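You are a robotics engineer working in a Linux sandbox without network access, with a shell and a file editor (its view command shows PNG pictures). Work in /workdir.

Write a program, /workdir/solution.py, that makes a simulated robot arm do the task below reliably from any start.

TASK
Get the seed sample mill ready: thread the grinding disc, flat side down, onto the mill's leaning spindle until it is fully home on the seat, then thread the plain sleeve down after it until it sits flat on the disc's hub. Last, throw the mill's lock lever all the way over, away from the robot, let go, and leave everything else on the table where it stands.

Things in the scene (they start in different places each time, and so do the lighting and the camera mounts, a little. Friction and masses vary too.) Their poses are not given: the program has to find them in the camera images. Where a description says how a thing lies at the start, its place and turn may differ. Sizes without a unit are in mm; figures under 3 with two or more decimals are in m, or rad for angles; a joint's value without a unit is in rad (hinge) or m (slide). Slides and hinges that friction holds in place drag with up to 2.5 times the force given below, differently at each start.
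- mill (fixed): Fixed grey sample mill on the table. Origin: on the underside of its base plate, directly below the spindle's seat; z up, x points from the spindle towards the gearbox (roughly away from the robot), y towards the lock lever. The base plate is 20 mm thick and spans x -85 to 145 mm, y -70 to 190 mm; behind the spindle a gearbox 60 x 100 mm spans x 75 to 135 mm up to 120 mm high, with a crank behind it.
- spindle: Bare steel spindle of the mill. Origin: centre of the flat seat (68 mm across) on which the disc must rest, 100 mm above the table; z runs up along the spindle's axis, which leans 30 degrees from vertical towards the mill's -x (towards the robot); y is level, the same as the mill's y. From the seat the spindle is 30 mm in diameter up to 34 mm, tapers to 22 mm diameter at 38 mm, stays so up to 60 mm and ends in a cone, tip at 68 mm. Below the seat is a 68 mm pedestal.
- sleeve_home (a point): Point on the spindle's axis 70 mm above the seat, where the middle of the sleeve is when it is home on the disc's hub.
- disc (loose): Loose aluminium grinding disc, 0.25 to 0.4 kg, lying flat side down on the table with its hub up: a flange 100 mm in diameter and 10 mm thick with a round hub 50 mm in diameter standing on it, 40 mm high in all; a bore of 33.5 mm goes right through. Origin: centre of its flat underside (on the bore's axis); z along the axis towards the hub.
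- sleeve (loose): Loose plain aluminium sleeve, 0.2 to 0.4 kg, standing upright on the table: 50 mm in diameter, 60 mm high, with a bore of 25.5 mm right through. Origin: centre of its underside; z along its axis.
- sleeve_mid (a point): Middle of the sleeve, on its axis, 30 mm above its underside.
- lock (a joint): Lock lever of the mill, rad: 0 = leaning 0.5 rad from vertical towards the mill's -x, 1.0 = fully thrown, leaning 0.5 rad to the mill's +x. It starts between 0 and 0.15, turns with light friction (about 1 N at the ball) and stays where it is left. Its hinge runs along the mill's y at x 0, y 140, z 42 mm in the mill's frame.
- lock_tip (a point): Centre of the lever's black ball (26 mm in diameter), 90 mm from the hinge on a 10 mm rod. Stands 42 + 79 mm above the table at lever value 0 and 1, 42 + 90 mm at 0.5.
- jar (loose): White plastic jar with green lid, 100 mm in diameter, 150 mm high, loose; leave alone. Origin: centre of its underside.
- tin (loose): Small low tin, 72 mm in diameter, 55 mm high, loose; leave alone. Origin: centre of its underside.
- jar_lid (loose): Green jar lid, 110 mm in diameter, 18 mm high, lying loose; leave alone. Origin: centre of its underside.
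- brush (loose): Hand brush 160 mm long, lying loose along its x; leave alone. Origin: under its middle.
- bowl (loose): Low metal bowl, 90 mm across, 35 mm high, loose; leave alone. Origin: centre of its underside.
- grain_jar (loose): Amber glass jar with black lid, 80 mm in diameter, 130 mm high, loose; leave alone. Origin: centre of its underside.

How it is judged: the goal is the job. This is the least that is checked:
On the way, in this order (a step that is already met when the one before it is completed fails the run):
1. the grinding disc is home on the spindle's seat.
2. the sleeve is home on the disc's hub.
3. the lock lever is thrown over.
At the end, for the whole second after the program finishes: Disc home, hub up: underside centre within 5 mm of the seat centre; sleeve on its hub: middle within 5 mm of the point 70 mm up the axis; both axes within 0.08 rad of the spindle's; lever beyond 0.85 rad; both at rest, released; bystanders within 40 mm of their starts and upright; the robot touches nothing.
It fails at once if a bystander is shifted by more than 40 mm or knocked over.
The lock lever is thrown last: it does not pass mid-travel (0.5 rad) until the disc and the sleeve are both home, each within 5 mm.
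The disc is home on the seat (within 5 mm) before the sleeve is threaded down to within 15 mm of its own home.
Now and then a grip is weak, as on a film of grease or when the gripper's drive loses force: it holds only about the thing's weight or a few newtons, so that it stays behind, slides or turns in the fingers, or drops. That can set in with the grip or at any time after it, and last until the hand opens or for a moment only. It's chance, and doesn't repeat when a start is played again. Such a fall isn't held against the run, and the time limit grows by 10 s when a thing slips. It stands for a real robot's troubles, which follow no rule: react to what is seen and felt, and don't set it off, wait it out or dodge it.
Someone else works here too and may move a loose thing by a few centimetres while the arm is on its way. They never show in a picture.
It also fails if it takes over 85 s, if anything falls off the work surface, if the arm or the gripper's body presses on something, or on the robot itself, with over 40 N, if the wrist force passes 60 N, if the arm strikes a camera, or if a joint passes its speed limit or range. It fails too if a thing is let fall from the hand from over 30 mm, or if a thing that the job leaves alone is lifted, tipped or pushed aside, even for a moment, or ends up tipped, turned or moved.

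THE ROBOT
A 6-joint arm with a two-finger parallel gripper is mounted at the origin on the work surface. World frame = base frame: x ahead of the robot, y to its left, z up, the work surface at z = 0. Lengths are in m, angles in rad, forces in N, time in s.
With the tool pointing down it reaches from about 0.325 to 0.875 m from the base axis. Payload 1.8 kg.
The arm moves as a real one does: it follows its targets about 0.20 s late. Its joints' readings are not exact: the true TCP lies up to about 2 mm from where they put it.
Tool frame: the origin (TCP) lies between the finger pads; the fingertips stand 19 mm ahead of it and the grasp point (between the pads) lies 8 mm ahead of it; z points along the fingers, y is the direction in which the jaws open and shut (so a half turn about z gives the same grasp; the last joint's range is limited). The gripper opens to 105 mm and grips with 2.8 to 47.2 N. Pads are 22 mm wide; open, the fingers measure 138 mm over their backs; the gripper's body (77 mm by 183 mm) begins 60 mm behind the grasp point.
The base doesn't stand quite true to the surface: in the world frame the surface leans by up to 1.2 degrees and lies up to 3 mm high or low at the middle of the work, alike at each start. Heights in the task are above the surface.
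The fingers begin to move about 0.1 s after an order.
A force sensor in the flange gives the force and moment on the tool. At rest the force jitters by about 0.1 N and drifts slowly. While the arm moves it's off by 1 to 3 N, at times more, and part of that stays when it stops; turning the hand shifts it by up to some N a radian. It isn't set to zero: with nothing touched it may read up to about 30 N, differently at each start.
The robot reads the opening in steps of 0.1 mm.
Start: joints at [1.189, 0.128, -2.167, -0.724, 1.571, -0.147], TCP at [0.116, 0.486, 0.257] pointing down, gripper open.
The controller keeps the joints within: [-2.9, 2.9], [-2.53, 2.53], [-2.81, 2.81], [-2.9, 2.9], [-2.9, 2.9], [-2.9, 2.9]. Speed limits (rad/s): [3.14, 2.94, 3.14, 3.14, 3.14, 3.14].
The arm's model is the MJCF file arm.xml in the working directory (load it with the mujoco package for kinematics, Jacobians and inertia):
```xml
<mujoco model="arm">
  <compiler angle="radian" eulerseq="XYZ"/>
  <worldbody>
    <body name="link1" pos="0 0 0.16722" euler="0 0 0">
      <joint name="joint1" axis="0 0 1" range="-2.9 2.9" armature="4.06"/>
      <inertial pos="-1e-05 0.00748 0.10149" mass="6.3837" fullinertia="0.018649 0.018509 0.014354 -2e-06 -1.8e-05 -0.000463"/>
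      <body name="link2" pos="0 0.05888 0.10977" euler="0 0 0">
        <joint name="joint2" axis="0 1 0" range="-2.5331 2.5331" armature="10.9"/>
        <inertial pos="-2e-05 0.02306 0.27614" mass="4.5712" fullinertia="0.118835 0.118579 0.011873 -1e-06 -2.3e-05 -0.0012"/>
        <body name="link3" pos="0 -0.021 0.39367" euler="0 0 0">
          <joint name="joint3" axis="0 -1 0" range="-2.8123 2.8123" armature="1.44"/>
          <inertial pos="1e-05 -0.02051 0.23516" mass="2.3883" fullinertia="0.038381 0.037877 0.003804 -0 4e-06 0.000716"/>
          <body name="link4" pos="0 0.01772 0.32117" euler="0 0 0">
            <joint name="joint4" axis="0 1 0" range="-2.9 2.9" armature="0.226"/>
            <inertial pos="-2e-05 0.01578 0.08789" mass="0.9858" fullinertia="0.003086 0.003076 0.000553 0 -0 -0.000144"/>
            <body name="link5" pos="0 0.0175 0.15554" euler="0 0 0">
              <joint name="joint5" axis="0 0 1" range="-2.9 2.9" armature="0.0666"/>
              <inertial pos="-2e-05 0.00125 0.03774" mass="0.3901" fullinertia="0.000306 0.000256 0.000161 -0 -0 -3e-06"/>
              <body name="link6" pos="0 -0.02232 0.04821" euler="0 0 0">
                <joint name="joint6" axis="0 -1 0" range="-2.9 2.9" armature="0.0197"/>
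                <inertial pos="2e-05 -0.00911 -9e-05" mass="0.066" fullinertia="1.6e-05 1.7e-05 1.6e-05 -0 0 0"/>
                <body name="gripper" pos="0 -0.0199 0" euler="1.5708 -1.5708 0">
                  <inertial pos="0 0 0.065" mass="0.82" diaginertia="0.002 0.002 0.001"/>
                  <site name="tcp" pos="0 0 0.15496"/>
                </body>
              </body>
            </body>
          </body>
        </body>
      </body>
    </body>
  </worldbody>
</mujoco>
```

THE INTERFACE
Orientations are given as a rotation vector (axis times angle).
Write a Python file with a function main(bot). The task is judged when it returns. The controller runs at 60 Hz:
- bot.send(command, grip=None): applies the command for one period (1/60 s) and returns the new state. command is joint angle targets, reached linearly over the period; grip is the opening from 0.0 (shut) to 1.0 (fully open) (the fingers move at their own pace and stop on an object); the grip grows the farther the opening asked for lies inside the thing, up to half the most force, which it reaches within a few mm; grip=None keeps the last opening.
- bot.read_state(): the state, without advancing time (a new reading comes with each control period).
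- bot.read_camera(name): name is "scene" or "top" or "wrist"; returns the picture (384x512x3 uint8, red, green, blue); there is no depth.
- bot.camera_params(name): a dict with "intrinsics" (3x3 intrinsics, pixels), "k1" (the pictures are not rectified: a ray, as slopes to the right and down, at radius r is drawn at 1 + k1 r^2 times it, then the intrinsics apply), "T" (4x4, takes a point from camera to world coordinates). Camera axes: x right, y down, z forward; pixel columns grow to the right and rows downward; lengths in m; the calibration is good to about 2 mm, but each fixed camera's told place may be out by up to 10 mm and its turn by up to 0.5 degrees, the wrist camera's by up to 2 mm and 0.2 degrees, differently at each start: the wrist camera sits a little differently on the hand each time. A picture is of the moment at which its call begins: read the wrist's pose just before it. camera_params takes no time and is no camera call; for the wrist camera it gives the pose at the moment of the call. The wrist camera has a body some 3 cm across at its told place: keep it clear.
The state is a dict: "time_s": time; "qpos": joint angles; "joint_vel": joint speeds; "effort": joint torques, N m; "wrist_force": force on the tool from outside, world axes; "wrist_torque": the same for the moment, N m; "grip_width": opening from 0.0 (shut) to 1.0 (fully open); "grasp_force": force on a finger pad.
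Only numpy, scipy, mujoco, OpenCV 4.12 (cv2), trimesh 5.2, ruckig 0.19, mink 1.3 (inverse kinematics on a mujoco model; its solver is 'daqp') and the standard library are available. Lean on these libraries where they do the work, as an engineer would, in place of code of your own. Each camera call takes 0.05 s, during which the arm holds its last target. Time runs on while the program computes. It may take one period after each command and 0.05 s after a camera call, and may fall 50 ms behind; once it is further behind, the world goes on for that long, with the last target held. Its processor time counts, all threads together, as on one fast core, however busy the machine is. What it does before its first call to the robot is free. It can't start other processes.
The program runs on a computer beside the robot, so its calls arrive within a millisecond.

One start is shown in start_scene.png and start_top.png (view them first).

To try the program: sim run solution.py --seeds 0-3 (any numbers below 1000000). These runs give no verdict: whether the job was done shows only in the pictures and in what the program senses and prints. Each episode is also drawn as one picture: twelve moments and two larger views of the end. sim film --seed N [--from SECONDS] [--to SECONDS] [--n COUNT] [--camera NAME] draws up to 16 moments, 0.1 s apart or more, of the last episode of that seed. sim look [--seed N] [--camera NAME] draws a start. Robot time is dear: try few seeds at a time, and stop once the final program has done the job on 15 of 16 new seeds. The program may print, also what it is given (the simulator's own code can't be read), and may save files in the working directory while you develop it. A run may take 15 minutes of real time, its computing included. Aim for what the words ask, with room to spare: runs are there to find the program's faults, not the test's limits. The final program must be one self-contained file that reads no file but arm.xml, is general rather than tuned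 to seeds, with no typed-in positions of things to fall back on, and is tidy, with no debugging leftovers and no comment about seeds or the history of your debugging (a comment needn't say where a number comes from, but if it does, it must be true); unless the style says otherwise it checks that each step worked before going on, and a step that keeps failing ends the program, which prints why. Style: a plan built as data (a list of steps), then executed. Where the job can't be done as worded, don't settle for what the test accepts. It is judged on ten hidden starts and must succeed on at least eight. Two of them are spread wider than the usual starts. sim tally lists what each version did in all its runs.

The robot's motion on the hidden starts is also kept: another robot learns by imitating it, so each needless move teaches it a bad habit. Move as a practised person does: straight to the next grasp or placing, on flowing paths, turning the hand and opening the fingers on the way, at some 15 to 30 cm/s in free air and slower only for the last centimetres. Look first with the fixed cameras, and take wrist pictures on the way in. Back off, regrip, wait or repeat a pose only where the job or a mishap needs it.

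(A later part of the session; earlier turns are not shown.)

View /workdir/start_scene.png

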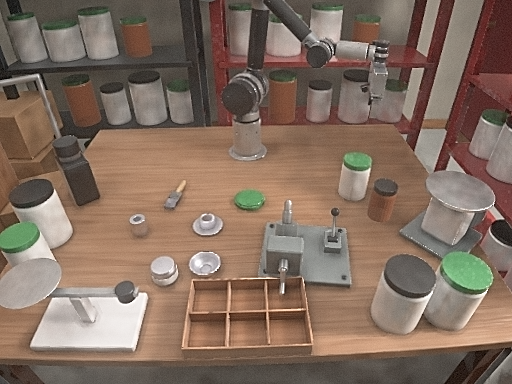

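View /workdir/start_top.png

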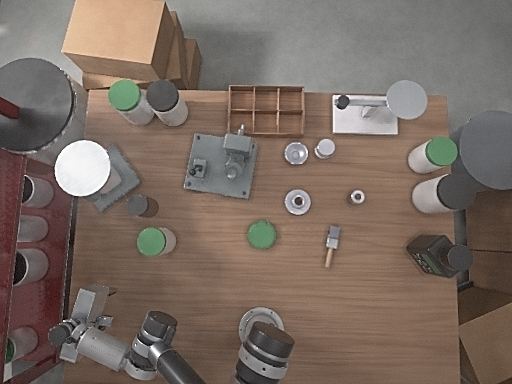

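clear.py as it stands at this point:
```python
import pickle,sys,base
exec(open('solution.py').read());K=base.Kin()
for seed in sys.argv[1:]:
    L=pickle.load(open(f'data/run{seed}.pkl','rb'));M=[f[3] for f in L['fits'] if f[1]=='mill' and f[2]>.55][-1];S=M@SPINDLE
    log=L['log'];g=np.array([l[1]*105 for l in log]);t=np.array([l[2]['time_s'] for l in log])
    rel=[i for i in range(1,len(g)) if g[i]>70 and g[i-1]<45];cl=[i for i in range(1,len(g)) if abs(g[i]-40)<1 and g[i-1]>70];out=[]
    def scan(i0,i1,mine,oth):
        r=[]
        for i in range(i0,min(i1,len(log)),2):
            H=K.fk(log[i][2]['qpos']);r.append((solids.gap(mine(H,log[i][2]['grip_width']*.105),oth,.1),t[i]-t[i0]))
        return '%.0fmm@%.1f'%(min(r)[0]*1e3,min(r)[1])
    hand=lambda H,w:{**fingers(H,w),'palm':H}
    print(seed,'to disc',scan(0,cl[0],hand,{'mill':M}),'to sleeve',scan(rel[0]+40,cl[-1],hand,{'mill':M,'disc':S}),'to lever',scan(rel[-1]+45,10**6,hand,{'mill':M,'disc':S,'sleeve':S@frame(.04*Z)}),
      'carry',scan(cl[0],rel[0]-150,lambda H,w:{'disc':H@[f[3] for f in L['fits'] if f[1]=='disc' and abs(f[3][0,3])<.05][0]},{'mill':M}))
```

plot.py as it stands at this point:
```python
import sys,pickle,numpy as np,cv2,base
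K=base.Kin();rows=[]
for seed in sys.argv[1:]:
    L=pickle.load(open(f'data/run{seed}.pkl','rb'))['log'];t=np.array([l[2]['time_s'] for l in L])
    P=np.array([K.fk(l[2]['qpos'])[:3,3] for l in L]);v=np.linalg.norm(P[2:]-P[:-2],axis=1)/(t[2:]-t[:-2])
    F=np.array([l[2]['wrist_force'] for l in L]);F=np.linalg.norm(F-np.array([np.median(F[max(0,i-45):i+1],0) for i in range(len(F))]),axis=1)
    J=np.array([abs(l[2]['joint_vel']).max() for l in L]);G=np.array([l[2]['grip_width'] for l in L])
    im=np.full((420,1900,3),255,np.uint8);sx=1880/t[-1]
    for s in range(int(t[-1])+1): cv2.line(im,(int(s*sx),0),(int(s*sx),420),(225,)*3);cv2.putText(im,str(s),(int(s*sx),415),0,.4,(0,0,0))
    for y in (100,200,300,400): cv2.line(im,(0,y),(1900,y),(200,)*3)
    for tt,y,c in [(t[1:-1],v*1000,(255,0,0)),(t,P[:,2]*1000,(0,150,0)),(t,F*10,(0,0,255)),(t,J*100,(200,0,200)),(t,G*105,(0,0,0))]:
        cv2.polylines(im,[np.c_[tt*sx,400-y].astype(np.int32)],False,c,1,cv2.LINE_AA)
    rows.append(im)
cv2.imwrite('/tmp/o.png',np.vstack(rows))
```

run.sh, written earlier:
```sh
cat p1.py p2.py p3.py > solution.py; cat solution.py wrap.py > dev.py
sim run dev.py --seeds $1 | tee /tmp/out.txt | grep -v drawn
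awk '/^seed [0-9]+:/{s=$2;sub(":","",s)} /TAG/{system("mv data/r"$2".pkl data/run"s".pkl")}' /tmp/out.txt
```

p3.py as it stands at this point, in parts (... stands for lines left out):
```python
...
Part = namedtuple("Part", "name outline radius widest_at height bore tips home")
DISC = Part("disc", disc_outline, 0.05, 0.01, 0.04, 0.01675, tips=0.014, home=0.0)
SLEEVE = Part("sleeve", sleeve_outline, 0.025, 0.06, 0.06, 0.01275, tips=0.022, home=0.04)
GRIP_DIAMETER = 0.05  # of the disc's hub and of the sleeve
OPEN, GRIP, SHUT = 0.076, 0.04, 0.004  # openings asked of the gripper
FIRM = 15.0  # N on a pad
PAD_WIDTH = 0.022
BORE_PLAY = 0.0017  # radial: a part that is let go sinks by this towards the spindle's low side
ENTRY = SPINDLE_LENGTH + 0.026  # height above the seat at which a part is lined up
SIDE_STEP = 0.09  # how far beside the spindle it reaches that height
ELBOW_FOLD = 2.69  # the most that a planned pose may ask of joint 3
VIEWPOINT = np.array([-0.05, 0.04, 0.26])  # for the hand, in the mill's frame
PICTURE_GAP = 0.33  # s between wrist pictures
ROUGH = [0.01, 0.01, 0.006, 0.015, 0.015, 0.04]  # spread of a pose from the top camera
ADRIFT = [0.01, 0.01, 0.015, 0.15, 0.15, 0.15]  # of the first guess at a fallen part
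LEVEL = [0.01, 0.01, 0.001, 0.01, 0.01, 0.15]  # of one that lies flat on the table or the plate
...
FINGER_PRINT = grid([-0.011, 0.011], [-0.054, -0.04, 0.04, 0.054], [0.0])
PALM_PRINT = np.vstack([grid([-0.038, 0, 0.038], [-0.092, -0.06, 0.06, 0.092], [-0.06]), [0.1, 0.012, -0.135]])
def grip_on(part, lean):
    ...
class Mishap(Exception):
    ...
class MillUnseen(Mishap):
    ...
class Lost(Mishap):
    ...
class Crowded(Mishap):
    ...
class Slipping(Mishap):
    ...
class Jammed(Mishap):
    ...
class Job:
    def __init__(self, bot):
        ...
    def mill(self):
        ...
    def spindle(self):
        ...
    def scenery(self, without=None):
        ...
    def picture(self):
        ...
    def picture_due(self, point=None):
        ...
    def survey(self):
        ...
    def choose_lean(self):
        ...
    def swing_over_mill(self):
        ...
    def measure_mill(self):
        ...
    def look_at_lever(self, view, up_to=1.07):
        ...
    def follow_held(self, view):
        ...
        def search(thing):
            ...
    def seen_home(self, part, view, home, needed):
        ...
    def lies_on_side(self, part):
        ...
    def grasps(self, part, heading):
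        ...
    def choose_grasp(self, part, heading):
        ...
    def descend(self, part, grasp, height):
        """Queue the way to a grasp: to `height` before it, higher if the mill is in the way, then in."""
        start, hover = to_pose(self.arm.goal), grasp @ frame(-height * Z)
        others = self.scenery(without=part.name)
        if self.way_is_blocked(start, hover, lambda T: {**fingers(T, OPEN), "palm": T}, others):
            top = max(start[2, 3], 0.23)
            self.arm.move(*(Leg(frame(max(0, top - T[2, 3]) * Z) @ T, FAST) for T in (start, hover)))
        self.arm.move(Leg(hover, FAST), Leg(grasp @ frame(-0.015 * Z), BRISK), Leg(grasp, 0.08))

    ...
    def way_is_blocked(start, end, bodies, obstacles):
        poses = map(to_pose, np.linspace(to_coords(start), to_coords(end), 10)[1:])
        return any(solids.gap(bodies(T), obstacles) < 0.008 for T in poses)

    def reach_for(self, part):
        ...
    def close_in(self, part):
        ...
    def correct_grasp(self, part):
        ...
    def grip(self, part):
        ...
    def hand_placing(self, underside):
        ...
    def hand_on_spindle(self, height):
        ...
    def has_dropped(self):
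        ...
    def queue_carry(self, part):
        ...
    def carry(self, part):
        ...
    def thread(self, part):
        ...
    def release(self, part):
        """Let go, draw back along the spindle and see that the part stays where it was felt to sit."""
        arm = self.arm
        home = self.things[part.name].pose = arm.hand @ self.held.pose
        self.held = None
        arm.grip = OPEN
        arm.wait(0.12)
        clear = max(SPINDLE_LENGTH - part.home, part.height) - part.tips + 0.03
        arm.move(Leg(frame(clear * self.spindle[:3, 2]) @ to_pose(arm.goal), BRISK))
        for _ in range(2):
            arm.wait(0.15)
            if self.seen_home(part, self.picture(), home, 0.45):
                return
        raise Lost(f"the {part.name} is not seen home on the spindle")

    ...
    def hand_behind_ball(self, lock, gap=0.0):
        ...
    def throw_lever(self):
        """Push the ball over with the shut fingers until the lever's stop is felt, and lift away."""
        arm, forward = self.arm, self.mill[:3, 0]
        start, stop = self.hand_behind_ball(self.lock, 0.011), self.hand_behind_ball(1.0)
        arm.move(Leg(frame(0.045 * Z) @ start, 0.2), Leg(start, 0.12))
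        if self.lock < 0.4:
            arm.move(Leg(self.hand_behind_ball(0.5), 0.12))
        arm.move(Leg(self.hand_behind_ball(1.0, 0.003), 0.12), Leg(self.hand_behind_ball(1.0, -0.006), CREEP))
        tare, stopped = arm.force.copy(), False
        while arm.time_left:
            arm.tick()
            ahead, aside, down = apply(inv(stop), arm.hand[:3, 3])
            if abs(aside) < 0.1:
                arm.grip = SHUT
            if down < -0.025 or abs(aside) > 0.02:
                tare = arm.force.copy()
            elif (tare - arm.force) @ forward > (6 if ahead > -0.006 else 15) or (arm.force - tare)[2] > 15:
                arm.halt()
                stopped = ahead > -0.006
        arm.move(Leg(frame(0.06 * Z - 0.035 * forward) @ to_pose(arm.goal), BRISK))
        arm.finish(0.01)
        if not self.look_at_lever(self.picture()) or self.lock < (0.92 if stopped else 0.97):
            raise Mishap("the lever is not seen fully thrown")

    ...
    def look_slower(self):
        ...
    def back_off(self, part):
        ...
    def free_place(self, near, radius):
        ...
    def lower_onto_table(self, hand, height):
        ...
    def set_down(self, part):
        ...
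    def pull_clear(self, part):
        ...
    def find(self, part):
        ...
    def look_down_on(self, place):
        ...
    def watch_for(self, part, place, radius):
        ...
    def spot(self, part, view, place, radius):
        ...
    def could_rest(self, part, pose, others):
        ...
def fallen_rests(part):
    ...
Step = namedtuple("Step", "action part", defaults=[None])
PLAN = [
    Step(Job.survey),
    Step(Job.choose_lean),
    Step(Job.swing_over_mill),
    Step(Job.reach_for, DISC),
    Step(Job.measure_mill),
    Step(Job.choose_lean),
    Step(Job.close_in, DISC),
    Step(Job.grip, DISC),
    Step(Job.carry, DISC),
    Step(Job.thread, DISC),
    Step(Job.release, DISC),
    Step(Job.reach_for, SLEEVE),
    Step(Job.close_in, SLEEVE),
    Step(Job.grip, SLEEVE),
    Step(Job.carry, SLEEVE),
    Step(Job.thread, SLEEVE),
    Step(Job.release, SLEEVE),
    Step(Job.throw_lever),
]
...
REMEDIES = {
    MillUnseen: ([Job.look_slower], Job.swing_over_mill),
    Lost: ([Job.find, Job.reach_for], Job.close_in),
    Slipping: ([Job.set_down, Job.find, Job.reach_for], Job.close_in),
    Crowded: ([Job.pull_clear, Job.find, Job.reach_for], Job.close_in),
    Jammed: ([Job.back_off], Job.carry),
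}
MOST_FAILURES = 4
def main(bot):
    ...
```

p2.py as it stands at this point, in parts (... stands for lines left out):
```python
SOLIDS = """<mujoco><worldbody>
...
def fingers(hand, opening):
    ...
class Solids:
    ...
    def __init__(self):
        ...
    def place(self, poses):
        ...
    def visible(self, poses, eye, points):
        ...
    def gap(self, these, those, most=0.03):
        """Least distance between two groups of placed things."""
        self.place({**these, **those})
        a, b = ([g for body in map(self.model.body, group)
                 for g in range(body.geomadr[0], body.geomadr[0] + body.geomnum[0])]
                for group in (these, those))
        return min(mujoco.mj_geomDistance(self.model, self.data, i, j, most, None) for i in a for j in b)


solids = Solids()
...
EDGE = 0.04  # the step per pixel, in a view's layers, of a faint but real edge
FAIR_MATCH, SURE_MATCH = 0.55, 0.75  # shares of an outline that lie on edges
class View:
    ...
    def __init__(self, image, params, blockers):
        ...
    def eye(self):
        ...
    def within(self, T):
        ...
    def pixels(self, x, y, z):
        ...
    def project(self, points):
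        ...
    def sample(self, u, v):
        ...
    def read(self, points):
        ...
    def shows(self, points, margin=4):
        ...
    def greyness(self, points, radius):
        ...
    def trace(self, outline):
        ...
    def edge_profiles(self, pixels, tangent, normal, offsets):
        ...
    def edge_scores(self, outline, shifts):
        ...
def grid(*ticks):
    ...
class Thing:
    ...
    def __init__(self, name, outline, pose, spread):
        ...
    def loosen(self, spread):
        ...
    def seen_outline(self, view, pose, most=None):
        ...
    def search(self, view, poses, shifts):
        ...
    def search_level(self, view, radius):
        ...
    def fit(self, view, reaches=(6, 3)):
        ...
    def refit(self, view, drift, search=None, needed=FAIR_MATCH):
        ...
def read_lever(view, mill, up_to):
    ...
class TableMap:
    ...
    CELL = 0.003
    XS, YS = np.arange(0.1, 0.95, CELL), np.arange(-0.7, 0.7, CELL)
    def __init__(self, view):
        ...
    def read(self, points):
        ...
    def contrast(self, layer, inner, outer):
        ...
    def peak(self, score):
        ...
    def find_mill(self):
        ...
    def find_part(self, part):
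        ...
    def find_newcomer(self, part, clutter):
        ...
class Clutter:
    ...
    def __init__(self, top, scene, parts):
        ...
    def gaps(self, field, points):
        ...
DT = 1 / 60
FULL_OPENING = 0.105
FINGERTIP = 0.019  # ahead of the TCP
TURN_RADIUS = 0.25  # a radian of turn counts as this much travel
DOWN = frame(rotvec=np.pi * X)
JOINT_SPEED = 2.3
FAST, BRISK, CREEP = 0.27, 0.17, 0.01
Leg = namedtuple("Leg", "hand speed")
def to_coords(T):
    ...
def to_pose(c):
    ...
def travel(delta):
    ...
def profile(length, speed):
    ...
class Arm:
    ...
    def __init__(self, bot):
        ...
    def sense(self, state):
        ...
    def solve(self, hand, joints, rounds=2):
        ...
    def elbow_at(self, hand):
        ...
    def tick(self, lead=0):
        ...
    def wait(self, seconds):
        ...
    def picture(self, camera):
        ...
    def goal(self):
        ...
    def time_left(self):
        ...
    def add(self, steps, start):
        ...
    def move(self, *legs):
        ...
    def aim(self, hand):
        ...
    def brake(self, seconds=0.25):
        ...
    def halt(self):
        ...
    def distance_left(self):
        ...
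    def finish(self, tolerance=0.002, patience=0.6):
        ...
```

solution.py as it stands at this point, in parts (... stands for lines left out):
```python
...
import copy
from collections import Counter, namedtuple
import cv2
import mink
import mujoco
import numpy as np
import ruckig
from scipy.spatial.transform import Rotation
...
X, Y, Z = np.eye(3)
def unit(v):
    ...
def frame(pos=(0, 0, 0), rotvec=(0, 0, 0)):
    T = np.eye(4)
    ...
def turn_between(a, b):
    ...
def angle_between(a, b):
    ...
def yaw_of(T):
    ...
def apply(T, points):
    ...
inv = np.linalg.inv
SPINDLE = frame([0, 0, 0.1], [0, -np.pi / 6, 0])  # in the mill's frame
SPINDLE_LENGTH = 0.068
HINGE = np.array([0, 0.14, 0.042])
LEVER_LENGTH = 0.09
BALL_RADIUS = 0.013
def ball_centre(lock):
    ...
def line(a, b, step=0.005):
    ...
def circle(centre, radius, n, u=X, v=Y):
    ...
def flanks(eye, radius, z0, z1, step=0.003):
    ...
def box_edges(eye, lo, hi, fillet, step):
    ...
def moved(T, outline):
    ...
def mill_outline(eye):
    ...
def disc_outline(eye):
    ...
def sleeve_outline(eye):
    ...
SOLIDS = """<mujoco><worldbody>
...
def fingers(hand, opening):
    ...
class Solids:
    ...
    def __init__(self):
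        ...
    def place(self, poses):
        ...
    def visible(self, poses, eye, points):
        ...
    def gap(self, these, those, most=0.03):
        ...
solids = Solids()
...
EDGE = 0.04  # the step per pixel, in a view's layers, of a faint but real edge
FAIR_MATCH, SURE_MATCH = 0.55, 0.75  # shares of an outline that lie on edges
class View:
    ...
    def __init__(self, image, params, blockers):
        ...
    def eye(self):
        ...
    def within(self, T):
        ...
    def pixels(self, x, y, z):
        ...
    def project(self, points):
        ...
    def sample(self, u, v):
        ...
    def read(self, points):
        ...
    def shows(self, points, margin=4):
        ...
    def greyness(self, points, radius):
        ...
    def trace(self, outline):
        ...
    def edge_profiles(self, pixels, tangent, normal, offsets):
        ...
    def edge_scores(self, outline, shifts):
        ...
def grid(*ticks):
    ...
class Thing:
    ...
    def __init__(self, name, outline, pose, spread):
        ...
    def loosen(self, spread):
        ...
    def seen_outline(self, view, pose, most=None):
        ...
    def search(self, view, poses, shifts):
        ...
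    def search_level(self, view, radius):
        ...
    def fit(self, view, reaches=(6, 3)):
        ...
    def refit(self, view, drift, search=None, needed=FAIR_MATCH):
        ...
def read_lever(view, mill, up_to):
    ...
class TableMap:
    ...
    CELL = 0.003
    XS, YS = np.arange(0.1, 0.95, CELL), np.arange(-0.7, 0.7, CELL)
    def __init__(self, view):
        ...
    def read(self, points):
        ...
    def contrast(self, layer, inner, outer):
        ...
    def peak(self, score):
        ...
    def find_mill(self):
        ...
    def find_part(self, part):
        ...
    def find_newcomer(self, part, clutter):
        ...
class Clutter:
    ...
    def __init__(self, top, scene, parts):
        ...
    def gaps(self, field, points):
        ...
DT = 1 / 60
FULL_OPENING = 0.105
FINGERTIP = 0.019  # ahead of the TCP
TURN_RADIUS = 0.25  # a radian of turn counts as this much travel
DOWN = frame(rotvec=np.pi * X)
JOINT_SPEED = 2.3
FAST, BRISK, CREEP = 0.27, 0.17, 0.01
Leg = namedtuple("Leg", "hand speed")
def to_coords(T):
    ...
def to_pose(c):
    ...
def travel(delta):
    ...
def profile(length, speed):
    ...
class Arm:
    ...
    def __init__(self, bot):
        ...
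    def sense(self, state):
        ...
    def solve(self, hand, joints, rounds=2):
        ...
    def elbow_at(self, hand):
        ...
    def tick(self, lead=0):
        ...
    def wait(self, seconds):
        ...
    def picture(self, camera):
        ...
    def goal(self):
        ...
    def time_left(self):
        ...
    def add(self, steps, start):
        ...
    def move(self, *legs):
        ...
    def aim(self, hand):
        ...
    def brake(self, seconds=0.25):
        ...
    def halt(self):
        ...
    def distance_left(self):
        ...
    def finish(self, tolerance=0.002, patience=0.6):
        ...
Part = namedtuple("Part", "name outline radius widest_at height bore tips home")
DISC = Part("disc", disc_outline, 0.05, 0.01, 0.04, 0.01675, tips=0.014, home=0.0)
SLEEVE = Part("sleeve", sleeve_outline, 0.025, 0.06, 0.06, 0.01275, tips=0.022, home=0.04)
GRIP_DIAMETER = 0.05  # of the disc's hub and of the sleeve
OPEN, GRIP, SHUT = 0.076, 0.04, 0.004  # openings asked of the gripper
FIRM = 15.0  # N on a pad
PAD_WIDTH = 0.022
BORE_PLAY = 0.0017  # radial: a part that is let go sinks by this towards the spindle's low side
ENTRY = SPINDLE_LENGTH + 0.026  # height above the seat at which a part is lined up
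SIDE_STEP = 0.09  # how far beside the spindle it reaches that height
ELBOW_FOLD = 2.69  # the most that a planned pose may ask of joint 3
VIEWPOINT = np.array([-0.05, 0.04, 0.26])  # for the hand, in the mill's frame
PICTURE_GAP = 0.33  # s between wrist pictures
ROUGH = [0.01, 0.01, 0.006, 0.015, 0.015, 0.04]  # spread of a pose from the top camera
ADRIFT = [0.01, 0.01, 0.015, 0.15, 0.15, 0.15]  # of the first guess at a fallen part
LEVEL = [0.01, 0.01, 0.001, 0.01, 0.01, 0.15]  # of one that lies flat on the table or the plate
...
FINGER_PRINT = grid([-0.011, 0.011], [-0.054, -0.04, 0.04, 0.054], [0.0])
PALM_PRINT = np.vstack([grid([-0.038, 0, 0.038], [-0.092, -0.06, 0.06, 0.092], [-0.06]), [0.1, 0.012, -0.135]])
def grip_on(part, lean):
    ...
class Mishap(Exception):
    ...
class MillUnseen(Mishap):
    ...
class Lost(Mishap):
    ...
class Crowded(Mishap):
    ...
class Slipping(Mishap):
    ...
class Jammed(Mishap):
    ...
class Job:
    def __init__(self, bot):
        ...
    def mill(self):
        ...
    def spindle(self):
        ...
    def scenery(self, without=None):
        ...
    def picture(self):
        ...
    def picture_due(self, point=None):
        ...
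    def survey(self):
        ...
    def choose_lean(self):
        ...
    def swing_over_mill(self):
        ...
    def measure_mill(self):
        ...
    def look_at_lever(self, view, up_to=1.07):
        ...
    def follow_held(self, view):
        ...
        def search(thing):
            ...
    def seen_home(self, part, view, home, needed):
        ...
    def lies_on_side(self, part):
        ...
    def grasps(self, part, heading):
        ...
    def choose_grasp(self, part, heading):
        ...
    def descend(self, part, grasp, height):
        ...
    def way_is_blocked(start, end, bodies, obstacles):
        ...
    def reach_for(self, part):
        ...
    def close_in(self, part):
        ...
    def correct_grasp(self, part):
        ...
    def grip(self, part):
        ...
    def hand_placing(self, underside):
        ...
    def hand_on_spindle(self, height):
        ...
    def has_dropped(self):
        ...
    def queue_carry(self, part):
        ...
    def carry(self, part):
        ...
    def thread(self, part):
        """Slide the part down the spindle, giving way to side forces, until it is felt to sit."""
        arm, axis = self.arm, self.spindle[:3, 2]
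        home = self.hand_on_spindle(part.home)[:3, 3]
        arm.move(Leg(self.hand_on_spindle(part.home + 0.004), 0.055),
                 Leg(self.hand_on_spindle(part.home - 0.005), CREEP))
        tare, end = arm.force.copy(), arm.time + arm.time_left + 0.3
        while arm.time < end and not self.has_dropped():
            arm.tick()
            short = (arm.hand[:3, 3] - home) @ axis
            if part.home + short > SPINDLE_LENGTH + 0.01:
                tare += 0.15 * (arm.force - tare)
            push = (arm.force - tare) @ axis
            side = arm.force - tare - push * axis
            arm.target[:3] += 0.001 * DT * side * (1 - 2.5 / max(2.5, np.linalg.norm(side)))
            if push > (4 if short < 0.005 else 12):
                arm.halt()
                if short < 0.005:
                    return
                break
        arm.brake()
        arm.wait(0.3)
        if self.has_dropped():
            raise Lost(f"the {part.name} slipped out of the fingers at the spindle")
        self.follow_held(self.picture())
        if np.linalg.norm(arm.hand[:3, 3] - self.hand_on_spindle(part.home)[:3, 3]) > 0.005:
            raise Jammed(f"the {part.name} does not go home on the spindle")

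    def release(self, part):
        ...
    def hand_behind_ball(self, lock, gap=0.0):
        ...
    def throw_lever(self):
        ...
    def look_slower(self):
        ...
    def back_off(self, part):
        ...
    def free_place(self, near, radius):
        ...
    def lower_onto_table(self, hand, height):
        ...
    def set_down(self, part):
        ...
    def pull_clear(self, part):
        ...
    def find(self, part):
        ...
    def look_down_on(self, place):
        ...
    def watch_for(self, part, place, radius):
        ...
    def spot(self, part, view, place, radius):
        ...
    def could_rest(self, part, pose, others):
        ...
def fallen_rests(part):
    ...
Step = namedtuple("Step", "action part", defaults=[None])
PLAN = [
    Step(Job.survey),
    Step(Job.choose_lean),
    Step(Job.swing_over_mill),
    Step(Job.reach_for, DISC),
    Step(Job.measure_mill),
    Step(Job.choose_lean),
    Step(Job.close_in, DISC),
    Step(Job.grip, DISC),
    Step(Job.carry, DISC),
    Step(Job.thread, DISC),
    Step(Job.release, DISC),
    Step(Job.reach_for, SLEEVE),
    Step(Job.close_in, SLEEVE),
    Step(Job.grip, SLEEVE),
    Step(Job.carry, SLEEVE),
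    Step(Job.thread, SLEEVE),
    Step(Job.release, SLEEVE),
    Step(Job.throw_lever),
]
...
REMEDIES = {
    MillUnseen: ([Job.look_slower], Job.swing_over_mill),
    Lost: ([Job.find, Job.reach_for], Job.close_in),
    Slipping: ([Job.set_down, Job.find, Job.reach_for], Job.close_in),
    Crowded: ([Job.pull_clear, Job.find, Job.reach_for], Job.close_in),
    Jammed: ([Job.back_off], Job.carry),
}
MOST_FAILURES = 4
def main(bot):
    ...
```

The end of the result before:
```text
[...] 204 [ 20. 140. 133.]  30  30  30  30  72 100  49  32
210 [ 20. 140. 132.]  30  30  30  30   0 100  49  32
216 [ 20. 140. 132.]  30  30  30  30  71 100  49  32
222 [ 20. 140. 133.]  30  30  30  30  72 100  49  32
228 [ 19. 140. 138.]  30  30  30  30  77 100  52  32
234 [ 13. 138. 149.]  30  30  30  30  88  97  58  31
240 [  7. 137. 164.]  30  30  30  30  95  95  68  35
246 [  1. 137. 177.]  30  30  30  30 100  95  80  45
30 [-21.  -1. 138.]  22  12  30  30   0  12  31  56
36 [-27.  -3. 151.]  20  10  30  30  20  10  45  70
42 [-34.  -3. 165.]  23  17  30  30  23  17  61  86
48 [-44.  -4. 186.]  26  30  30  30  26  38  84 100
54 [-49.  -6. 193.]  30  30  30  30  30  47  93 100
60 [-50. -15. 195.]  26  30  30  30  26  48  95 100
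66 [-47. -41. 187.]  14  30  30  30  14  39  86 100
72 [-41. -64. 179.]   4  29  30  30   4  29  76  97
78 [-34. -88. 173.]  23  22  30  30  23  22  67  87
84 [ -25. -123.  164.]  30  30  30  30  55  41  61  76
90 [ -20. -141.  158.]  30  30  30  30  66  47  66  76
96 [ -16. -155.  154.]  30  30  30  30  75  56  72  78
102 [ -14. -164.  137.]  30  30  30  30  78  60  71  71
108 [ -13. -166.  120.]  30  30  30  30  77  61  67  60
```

```bash
cd /workdir; python - <<'E'
s=open('p3.py').read()
a=s.index("        if self.way_is_blocked(start, hover");b=s.index("        self.arm.move(Leg(hover, FAST)")
s=s[:a]+'''        for top in (0, start[2, 3], 0.24):
            leave, arrive = (frame(max(0, top - T[2, 3]) * Z) @ T for T in (start, hover))
            if not self.way_is_blocked(leave, arrive, lambda T: {**fingers(T, OPEN), "palm": T}, others):
                break
'''+s[b:]
s=s.replace('''        self.arm.move(Leg(hover, FAST), Leg(grasp @ frame(-0.015 * Z), BRISK), Leg(grasp, 0.08))''','''        self.arm.move(Leg(leave, BRISK), Leg(arrive, FAST))
        if arrive[2, 3] > hover[2, 3] and angle_between(grasp[:3, 2], -Z) > 0.1:
            self.arm.move(Leg(hover, BRISK))
        self.arm.move(Leg(grasp @ frame(-0.015 * Z), BRISK), Leg(grasp, 0.08))''')
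s=s.replace("to_coords(end), 10)[1:])","to_coords(end), 16)[1:])").replace("obstacles) < 0.008","obstacles) < 0.016")
s=s.replace("- part.tips + 0.03\n","- part.tips + 0.036\n").replace("Leg(frame(0.045 * Z) @ start, 0.2), Leg(start, 0.12))","Leg(frame(0.08 * Z) @ start, 0.22), Leg(start, 0.15))")
open('p3.py','w').write(s)
s=open('p2.py').read()
s=s.replace('''        return min(mujoco.mj_geomDistance(self.model, self.data, i, j, most, None) for i in a for j in b)''','''        gaps = (mujoco.mj_geomDistance(self.model, self.data, i, j, most, None) for i in a for j in b)
        return min(gap or most for gap in gaps)  # MuJoCo can give exactly 0 for shapes that are well apart''')
open('p2.py','w').write(s)
E
bash run.sh 100-105; python clear.py 100 101 102 103 104 105; python plot.py 100 101 102
```

View /tmp/o.png

```text
seed 100: ran (26.87 s, 0.36 s of it while the program computed)
  peaks (forces smoothed over 0.04 s; joint_speed as a share of its limit): {'wrist_N': 15.76, 'joint_speed': 0.51}
  printed:
    lean 0.00 lock 0.09 [578.6 130.9  -4.7] [ 0.8 -1. ]
    Done at 25.4 s: disc and sleeve home, lever at 0.99 rad.
    TAG 616523
    elbow -2.50 j4 -2.02
seed 101: ran (26.77 s, 0.46 s of it while the program computed)
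  peaks (forces smoothed over 0.04 s; joint_speed as a share of its limit): {'wrist_N': 17.54, 'joint_speed': 0.53}
  printed:
    lean 0.00 lock 0.00 [585.1 108.6  -4.3] [ 0.9 -0.7]
    Done at 25.2 s: disc and sleeve home, lever at 1.01 rad.
    TAG 894333
    elbow -2.49 j4 -2.10
seed 102: ran (25.48 s, 0.35 s of it while the program computed)
  peaks (forces smoothed over 0.04 s; joint_speed as a share of its limit): {'wrist_N': 15.39, 'joint_speed': 0.35}; upsets: ['disc was moved 26 mm at 4.4 s']
  printed:
    lean 0.15 lock 0.08 [503.7 163.8  -6.8] [ 0.9 -0.7]
    Done at 24.0 s: disc and sleeve home, lever at 0.98 rad.
    TAG 765091
    elbow -2.66 j4 -1.97
seed 103: ran (28.19 s, 0.41 s of it while the program computed)
  peaks (forces smoothed over 0.04 s; joint_speed as a share of its limit): {'wrist_N': 19.37, 'joint_speed': 0.55}; upsets: ['disc was moved 18 mm at 3.5 s']
  printed:
    lean 0.00 lock 0.14 [547.8  94.3  -4.6] [ 0.9 -0.7]
    15.0 s, carry: the sleeve slipped out of the fingers
    Done at 26.6 s: disc and sleeve home, lever at 0.99 rad.
    TAG 550482
    elbow -2.59 j4 -2.23
seed 104: ran (26.07 s, 0.36 s of it while the program computed)
  peaks (forces smoothed over 0.04 s; joint_speed as a share of its limit): {'wrist_N': 16.98, 'joint_speed': 0.53}
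  printed:
    lean 0.00 lock 0.01 [586.4 141.   -6. ] [ 0.7 -0.7]
    Done at 24.6 s: disc and sleeve home, lever at 1.00 rad.
    TAG 566304
    elbow -2.57 j4 -2.09
seed 105: ran (28.23 s, 0.4 s of it while the program computed)
  peaks (forces smoothed over 0.04 s; joint_speed as a share of its limit): {'wrist_N': 14.67, 'joint_speed': 0.51}; upsets: ['disc was moved 29 mm at 5.1 s']
  printed:
    lean 0.00 lock 0.05 [509.2 270.3  -3.1] [ 0.9 -0.8]
    Done at 26.7 s: disc and sleeve home, lever at 0.99 rad.
    TAG 780904
    elbow -2.66 j4 -2.07
6 run
100 to disc 69mm@3.7 to sleeve 13mm@0.0 to lever 13mm@0.0 carry 33mm@3.0
101 to disc 79mm@3.7 to sleeve 15mm@0.7 to lever 15mm@0.0 carry 32mm@3.7
102 to disc 76mm@3.3 to sleeve 17mm@0.0 to lever 17mm@0.0 carry 35mm@3.2
103 to disc 51mm@3.7 to sleeve 13mm@0.0 to lever 13mm@0.0 carry 32mm@2.3
104 to disc 68mm@3.6 to sleeve 15mm@0.0 to lever 16mm@0.0 carry 32mm@2.9
105 to disc 73mm@3.2 to sleeve 15mm@0.0 to lever 16mm@0.0 carry 38mm@4.0
```

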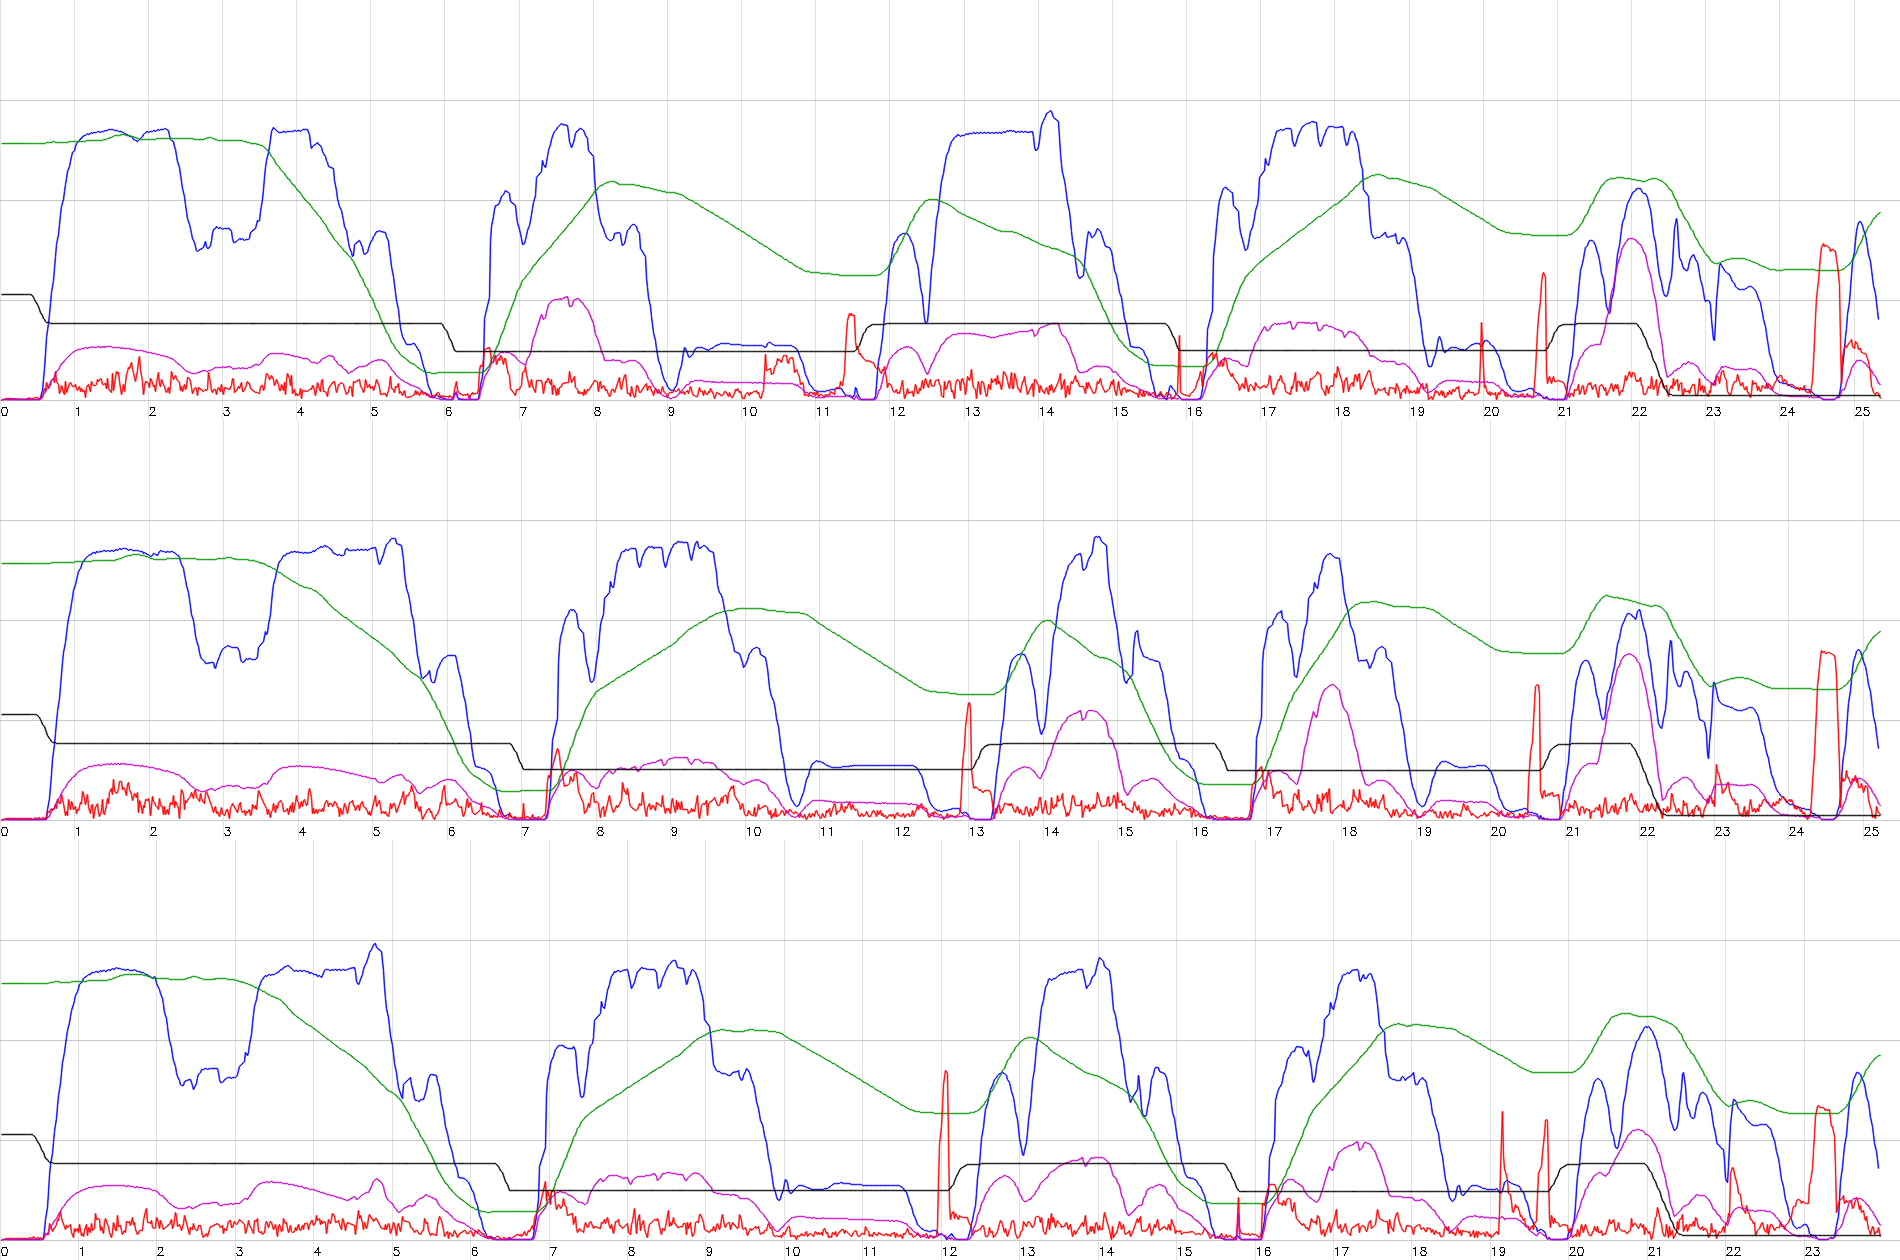

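```bash
cd /workdir; sed -i 's/(4 if short < 0.005 else 12)/(4 if short < 0.005 else 15)/' p3.py; bash run.sh 34 "('sleeve',1.5,56,.25),"; bash run.sh 23 "('sleeve',1.15,56,.25),"; sed -n '1,/^class View/p' solution.py | grep -v '^$' | head -150; sed -n '/^# ---.* motion/,/^# ---.* the job/p' solution.py
```

```text
seed 34: ran (30.82 s, 0.54 s of it while the program computed)
  peaks (forces smoothed over 0.04 s; joint_speed as a share of its limit): {'wrist_N': 21.77, 'joint_speed': 0.7}
  printed:
    lean 0.00 lock 0.02 [544.2 131.4  -3.5] [ 1.  -0.7]
    inject sleeve left 1.50 at 17.0
    17.3 s, carry: the sleeve is slipping in the fingers
    Done at 29.2 s: disc and sleeve home, lever at 1.00 rad.
    TAG 603965
    elbow -2.58 j4 -2.23
1 run
seed 23: ran (42.06 s, 1.23 s of it while the program computed)
  peaks (forces smoothed over 0.04 s; joint_speed as a share of its limit): {'wrist_N': 21.1, 'joint_speed': 0.69}; upsets: ['disc was moved 27 mm at 3.7 s']
  printed:
    lean 0.00 lock 0.02 [588.2 117.   -4.1] [ 0.9 -0.6]
    inject sleeve left 1.15 at 16.5
    16.9 s, carry: the sleeve is slipping in the fingers
    18.9 s, reach_for: there is no room for the hand where the sleeve lies
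    Done at 40.4 s: disc and sleeve home, lever at 1.00 rad.
    TAG 699204
    elbow -2.55 j4 -2.21
1 run
"""Thread the grinding disc and the sleeve onto the mill's spindle, then throw the lock lever.
The top camera gives rough places. Wrist pictures taken on the way refine them, by fitting each
thing's outline to the picture's edges, and show how a part sits in the fingers. PLAN, at the end
of the file, lists the steps.
"""
import copy
from collections import Counter, namedtuple
import cv2
import mink
import mujoco
import numpy as np
import ruckig
from scipy.spatial.transform import Rotation
cv2.setNumThreads(1)
# ---------------------------------------------------------------- geometry
X, Y, Z = np.eye(3)
def unit(v):
    return v / np.linalg.norm(v, axis=-1, keepdims=True)
def frame(pos=(0, 0, 0), rotvec=(0, 0, 0)):
    T = np.eye(4)
    T[:3, :3] = Rotation.from_rotvec(np.array(rotvec, float)).as_matrix()
    T[:3, 3] = pos
    return T
def turn_between(a, b):
    """The least turn that takes the unit vector a to b."""
    hinge = np.cross(a, b)
    return frame(rotvec=hinge / np.sinc(np.arccos(np.clip(a @ b, -0.999, 1)) / np.pi))
def angle_between(a, b):
    return np.arccos(np.clip(a @ b, -1, 1))
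def yaw_of(T):
    return np.arctan2(T[1, 0], T[0, 0])
def apply(T, points):
    return np.asarray(points) @ T[:3, :3].T + T[:3, 3]
inv = np.linalg.inv
SPINDLE = frame([0, 0, 0.1], [0, -np.pi / 6, 0])  # in the mill's frame
SPINDLE_LENGTH = 0.068
HINGE = np.array([0, 0.14, 0.042])
LEVER_LENGTH = 0.09
BALL_RADIUS = 0.013
def ball_centre(lock):
    """Centre of the lever's ball in the mill's frame."""
    return HINGE + LEVER_LENGTH * np.array([np.sin(lock - 0.5), 0, np.cos(lock - 0.5)])
# An outline is an array of rows (point, tangent) in the frame of its thing, as seen from `eye`.
def line(a, b, step=0.005):
    n = max(2, int(np.linalg.norm(b - a) / step))
    points = a + (np.arange(n)[:, None] + 0.5) / n * (b - a)
    return np.hstack([points, np.tile(unit(b - a), (n, 1))])
def circle(centre, radius, n, u=X, v=Y):
    angle = np.arange(n)[:, None] * 2 * np.pi / n
    cos, sin = np.cos(angle), np.sin(angle)
    return np.hstack([centre + radius * (cos * u + sin * v), cos * v - sin * u])
def flanks(eye, radius, z0, z1, step=0.003):
    """The two silhouette lines of a cylinder about z."""
    spread = np.arccos(min(1.0, radius / max(np.hypot(*eye[:2]), 1e-6)))
    angles = np.arctan2(eye[1], eye[0]) + np.array([spread, -spread])
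    feet = radius * np.c_[np.cos(angles), np.sin(angles), [0, 0]]
    return np.vstack([line(p + z0 * Z, p + z1 * Z, step) for p in feet])
def box_edges(eye, lo, hi, fillet, step):
    """Visible edges of a box with rounded corners."""
    centre, half = np.add(lo, hi) / 2, np.subtract(hi, lo) / 2 - fillet
    edges = []
    for along, n1, n2 in [(X, Y, Z), (X, -Y, Z), (Y, X, Z), (Y, -X, Z),
                          (X, Y, -Z), (X, -Y, -Z), (Y, X, -Z), (Y, -X, -Z),
                          (Z, X, Y), (Z, X, -Y), (Z, -X, Y), (Z, -X, -Y)]:
        middle = centre + half * (n1 + n2)
        a, b = (eye - middle) @ n1, (eye - middle) @ n2
        if max(a, b) <= 0:
            continue
        out = n1 + n2 if min(a, b) > 0 else abs(b) * n1 + abs(a) * n2
        middle = middle + fillet * unit(out)
        edges.append(line(middle - half * along, middle + half * along, step))
    return np.vstack(edges)
def moved(T, outline):
    return np.hstack([apply(T, outline[:, :3]), outline[:, 3:] @ T[:3, :3].T])
# The radii below are those that show in the pictures, up to 0.8 mm off the nominal ones.
def mill_outline(eye):
    spindle_eye = apply(inv(SPINDLE), eye)
    spindle = np.vstack([circle(0 * Z, 0.0335, 56), flanks(spindle_eye, 0.0149, 0.002, 0.033, 0.002),
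                         flanks(spindle_eye, 0.0109, 0.039, 0.06, 0.002)])
    return np.vstack([box_edges(eye, [-0.085, -0.07, 0], [0.145, 0.19, 0.02], 0.002, 0.008),
                      box_edges(eye, [0.075, -0.05, 0.02], [0.135, 0.05, 0.12], 0.005, 0.007),
                      moved(SPINDLE, spindle)])
def disc_outline(eye):
    return np.vstack([circle(0.01 * Z, 0.0498, 64), circle(0.04 * Z, 0.0242, 40), circle(0.04 * Z, 0.017, 40)])
def sleeve_outline(eye):
    near, far = (0.06 * Z, 0 * Z) if eye[2] > 0.03 else (0 * Z, 0.06 * Z)
    face = [circle(near, 0.0243, 48), circle(near, 0.0131, 32)]
    if np.hypot(*eye[:2]) < 1.6 * abs(eye[2] - 0.03):
        return np.vstack(face + [flanks(eye, 0.0244, 0.003, 0.057, 0.007)])
    if np.hypot(*eye[:2]) > 4 * (abs(eye[2] - 0.03) - 0.03):
        face.pop()
    return np.vstack(face + [circle(far, 0.0243, 48), flanks(eye, 0.0244, 0.003, 0.057)])
SOLIDS = """<mujoco><worldbody>
<body name="mill" mocap="true">
  <geom type="box" pos=".03 .06 .01" size=".113 .128 .008"/>
  <geom type="box" pos=".105 0 .07" size=".027 .047 .047"/>
  <geom type="box" pos="0 .14 .03" size=".028 .019 .011"/>
  <geom type="cylinder" fromto=".0005 0 .0991 .045 0 .022" size=".033"/>
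  <geom type="cylinder" fromto="0 0 .1 -.017 0 .1294" size=".014"/>
  <geom type="cylinder" fromto="0 0 .1 -.032 0 .1554" size=".01"/>
</body>
<body name="ball" mocap="true"><geom size=".012"/></body>
<body name="disc" mocap="true">
  <geom type="cylinder" fromto="0 0 .001 0 0 .009" size=".049"/>
  <geom type="cylinder" fromto="0 0 .001 0 0 .039" size=".024"/>
</body>
<body name="sleeve" mocap="true"><geom type="cylinder" fromto="0 0 .001 0 0 .059" size=".0238"/></body>
<body name="left" mocap="true"><geom type="box" pos="0 .008 -.03" size=".012 .0095 .05"/></body>
<body name="right" mocap="true"><geom type="box" pos="0 -.008 -.03" size=".012 .0095 .05"/></body>
<body name="palm" mocap="true">
  <geom type="box" pos="0 0 -.102" size=".0385 .0915 .05"/>
  <geom pos=".083 .012 -.135" size=".025"/>
</body>
</worldbody></mujoco>"""
def fingers(hand, opening):
    return {"left": hand @ frame(opening / 2 * Y), "right": hand @ frame(-opening / 2 * Y)}
class Solids:
    """Rough solid shapes of the known things, to tell what hides what and where the hand fits."""
    def __init__(self):
        self.model = mujoco.MjModel.from_xml_string(SOLIDS)
        self.data = mujoco.MjData(self.model)
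    def place(self, poses):
        self.data.mocap_pos[:] = [0, 0, -5]
        for name, T in poses.items():
            k = self.model.body(name).mocapid[0]
            self.data.mocap_pos[k] = T[:3, 3]
            mujoco.mju_mat2Quat(self.data.mocap_quat[k], T[:3, :3].ravel())
        mujoco.mj_kinematics(self.model, self.data)
    def visible(self, poses, eye, points):
        self.place(poses)
        hit = np.zeros(1, np.int32)
        reach = np.array([mujoco.mj_ray(self.model, self.data, eye, ray, None, 1, -1, hit)
                          for ray in points - eye])
        return (reach < 0) | (reach > 0.995)
    def gap(self, these, those, most=0.03):
        """Least distance between two groups of placed things."""
        self.place({**these, **those})
        a, b = ([g for body in map(self.model.body, group)
                 for g in range(body.geomadr[0], body.geomadr[0] + body.geomnum[0])]
                for group in (these, those))
        gaps = (mujoco.mj_geomDistance(self.model, self.data, i, j, most, None) for i in a for j in b)
        return min(gap or most for gap in gaps)  # MuJoCo can give exactly 0 for shapes that are well apart
solids = Solids()
# ---------------------------------------------------------------- vision
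EDGE = 0.04  # the step per pixel, in a view's layers, of a faint but real edge
FAIR_MATCH, SURE_MATCH = 0.55, 0.75  # shares of an outline that lie on edges
class View:
# ---------------------------------------------------------------- motion

DT = 1 / 60
FULL_OPENING = 0.105
FINGERTIP = 0.019  # ahead of the TCP
TURN_RADIUS = 0.25  # a radian of turn counts as this much travel
DOWN = frame(rotvec=np.pi * X)
JOINT_SPEED = 2.3
FAST, BRISK, CREEP = 0.27, 0.17, 0.01

Leg = namedtuple("Leg", "hand speed")


def to_coords(T):
    """A hand pose as (x, y, z, tilt about x, tilt about y, yaw): coordinates fit to interpolate."""
    tilt = turn_between(Z, -T[:3, 2])
    return np.r_[T[:3, 3], Rotation.from_matrix(tilt[:3, :3]).as_rotvec()[:2], yaw_of(tilt.T @ T)]


def to_pose(c):
    return frame(c[:3], [c[3], c[4], 0]) @ frame(rotvec=c[5] * Z) @ DOWN


def travel(delta):
    return max(np.linalg.norm(delta[:3]), TURN_RADIUS * np.linalg.norm(delta[3:]))


def profile(length, speed):
    """The share of a jerk-limited move covered in each period, and the periods it takes to speed up."""
    move, trajectory = ruckig.InputParameter(1), ruckig.Trajectory(1)
    move.target_position, move.max_velocity = [length], [speed]
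    move.max_acceleration, move.max_jerk = [0.7], [4.0]
    ruckig.Ruckig(1).calculate(move, trajectory)
    times = np.linspace(0, trajectory.duration, int(trajectory.duration / DT) + 2)
    shares = np.diff([trajectory.at_time(t)[0][0] for t in times]) / length
    return shares, int(np.argmax(shares > 0.995 * shares.max()))


class Arm:
    """Streams hand poses to the robot.

    `ahead` holds the hand's step for each coming period. Moves and corrections are added into it,
    so they blend into one flowing motion.
    """

    def __init__(self, bot):
        self.config = mink.Configuration(mujoco.MjModel.from_xml_path("arm.xml"))
        self.task = mink.FrameTask("tcp", "site", position_cost=1.0, orientation_cost=0.3)
        self.limits = [mink.ConfigurationLimit(self.config.model, min_distance_from_limits=0.05)]
        self.bot = bot
        self.sense(bot.read_state())
        self.joints = np.array(self.state["qpos"])
        self.target = to_coords(self.hand)
        self.ahead, self.ramp = np.zeros((0, 6)), 0
        self.clock = self.time
        self.force = np.array(self.state["wrist_force"])
        self.grip = FULL_OPENING

    def sense(self, state):
        self.state, self.time = state, state["time_s"]
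        self.opening = state["grip_width"] * FULL_OPENING
        self.config.update(np.array(state["qpos"]))
        self.hand = self.config.get_transform_frame_to_world("tcp", "site").as_matrix()

    def solve(self, hand, joints, rounds=2):
        self.task.set_target(mink.SE3.from_matrix(hand))
        self.config.update(joints)
        for _ in range(rounds):
            step = mink.solve_ik(self.config, [self.task], 1.0, "daqp", 1e-5, limits=self.limits)
            self.config.integrate_inplace(step, 1.0)
        return self.config.q

    def elbow_at(self, hand):
        """How far the elbow must fold to put the hand there."""
        return abs(self.solve(hand, np.r_[np.arctan2(hand[1, 3], hand[0, 3]), self.joints[1:5], 0], 4)[2])

    def tick(self, lead=0):
        """Run one period. Steps missed while the camera or the program took time are made up."""
        due = int(np.clip(round((self.bot.read_state()["time_s"] - self.clock) / DT), 0, 2)) + 1 + lead
        self.target = self.target + self.ahead[:due].sum(0)
        self.ahead = self.ahead[due:]
        most = JOINT_SPEED * DT * due
        self.joints = self.joints + np.clip(self.solve(to_pose(self.target), self.joints) - self.joints, -most, most)
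        self.sense(self.bot.send(self.joints, self.grip / FULL_OPENING))
        self.clock = self.time + lead * DT
        self.force += 0.35 * (self.state["wrist_force"] - self.force)

    def wait(self, seconds):
        for _ in range(round(seconds / DT)):
            self.tick()

    def picture(self, camera):
        """Take a picture, first running a little ahead so that the arm moves on evenly during it."""
        self.tick(lead=1)
        params = self.bot.camera_params(camera)
        return View(self.bot.read_camera(camera), params, fingers(self.hand, self.opening))

    @property
    def goal(self):
        return self.target + self.ahead.sum(0)

    @property
    def time_left(self):
        return len(self.ahead) * DT

    def add(self, steps, start):
        self.ahead = np.pad(self.ahead, ((0, max(0, start + len(steps) - len(self.ahead))), (0, 0)))
        self.ahead[start:start + len(steps)] += steps

    def move(self, *legs):
        """Queue straight legs; each speeds up while the one before slows, which rounds the corner."""
        for hand, speed in legs:
            delta = to_coords(hand) - self.goal
            if travel(delta) > 1e-4:
                shares, ramp = profile(travel(delta), speed)
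                self.add(np.outer(shares, delta), max(0, len(self.ahead) - min(ramp, self.ramp)))
                self.ramp = ramp

    def aim(self, hand):
        """Bend all that is queued, smoothly and starting now, so that it ends at this pose."""
        delta = to_coords(hand) - self.goal
        bell = np.hanning(round(max(0.35, 2 * travel(delta) / BRISK) / DT) + 2)[1:-1]
        self.add(np.outer(bell / bell.sum(), delta), 0)

    def brake(self, seconds=0.25):
        n = min(len(self.ahead), round(seconds / DT))
        self.ahead, self.ramp = self.ahead[:n] * np.linspace(1, 0, n + 2)[1:-1, None], n

    def halt(self):
        """Stop where the hand is, giving up the lead that the targets have on it."""
        self.ahead, self.target = np.zeros((0, 6)), to_coords(self.hand)

    @property
    def distance_left(self):
        return np.linalg.norm(self.goal[:3] - self.hand[:3, 3])

    def finish(self, tolerance=0.002, patience=0.6):
        while self.time_left:
            self.tick()
        end = self.time + patience
        while self.time < end and self.distance_left > tolerance:
            self.tick()


# ---------------------------------------------------------------- the job
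```

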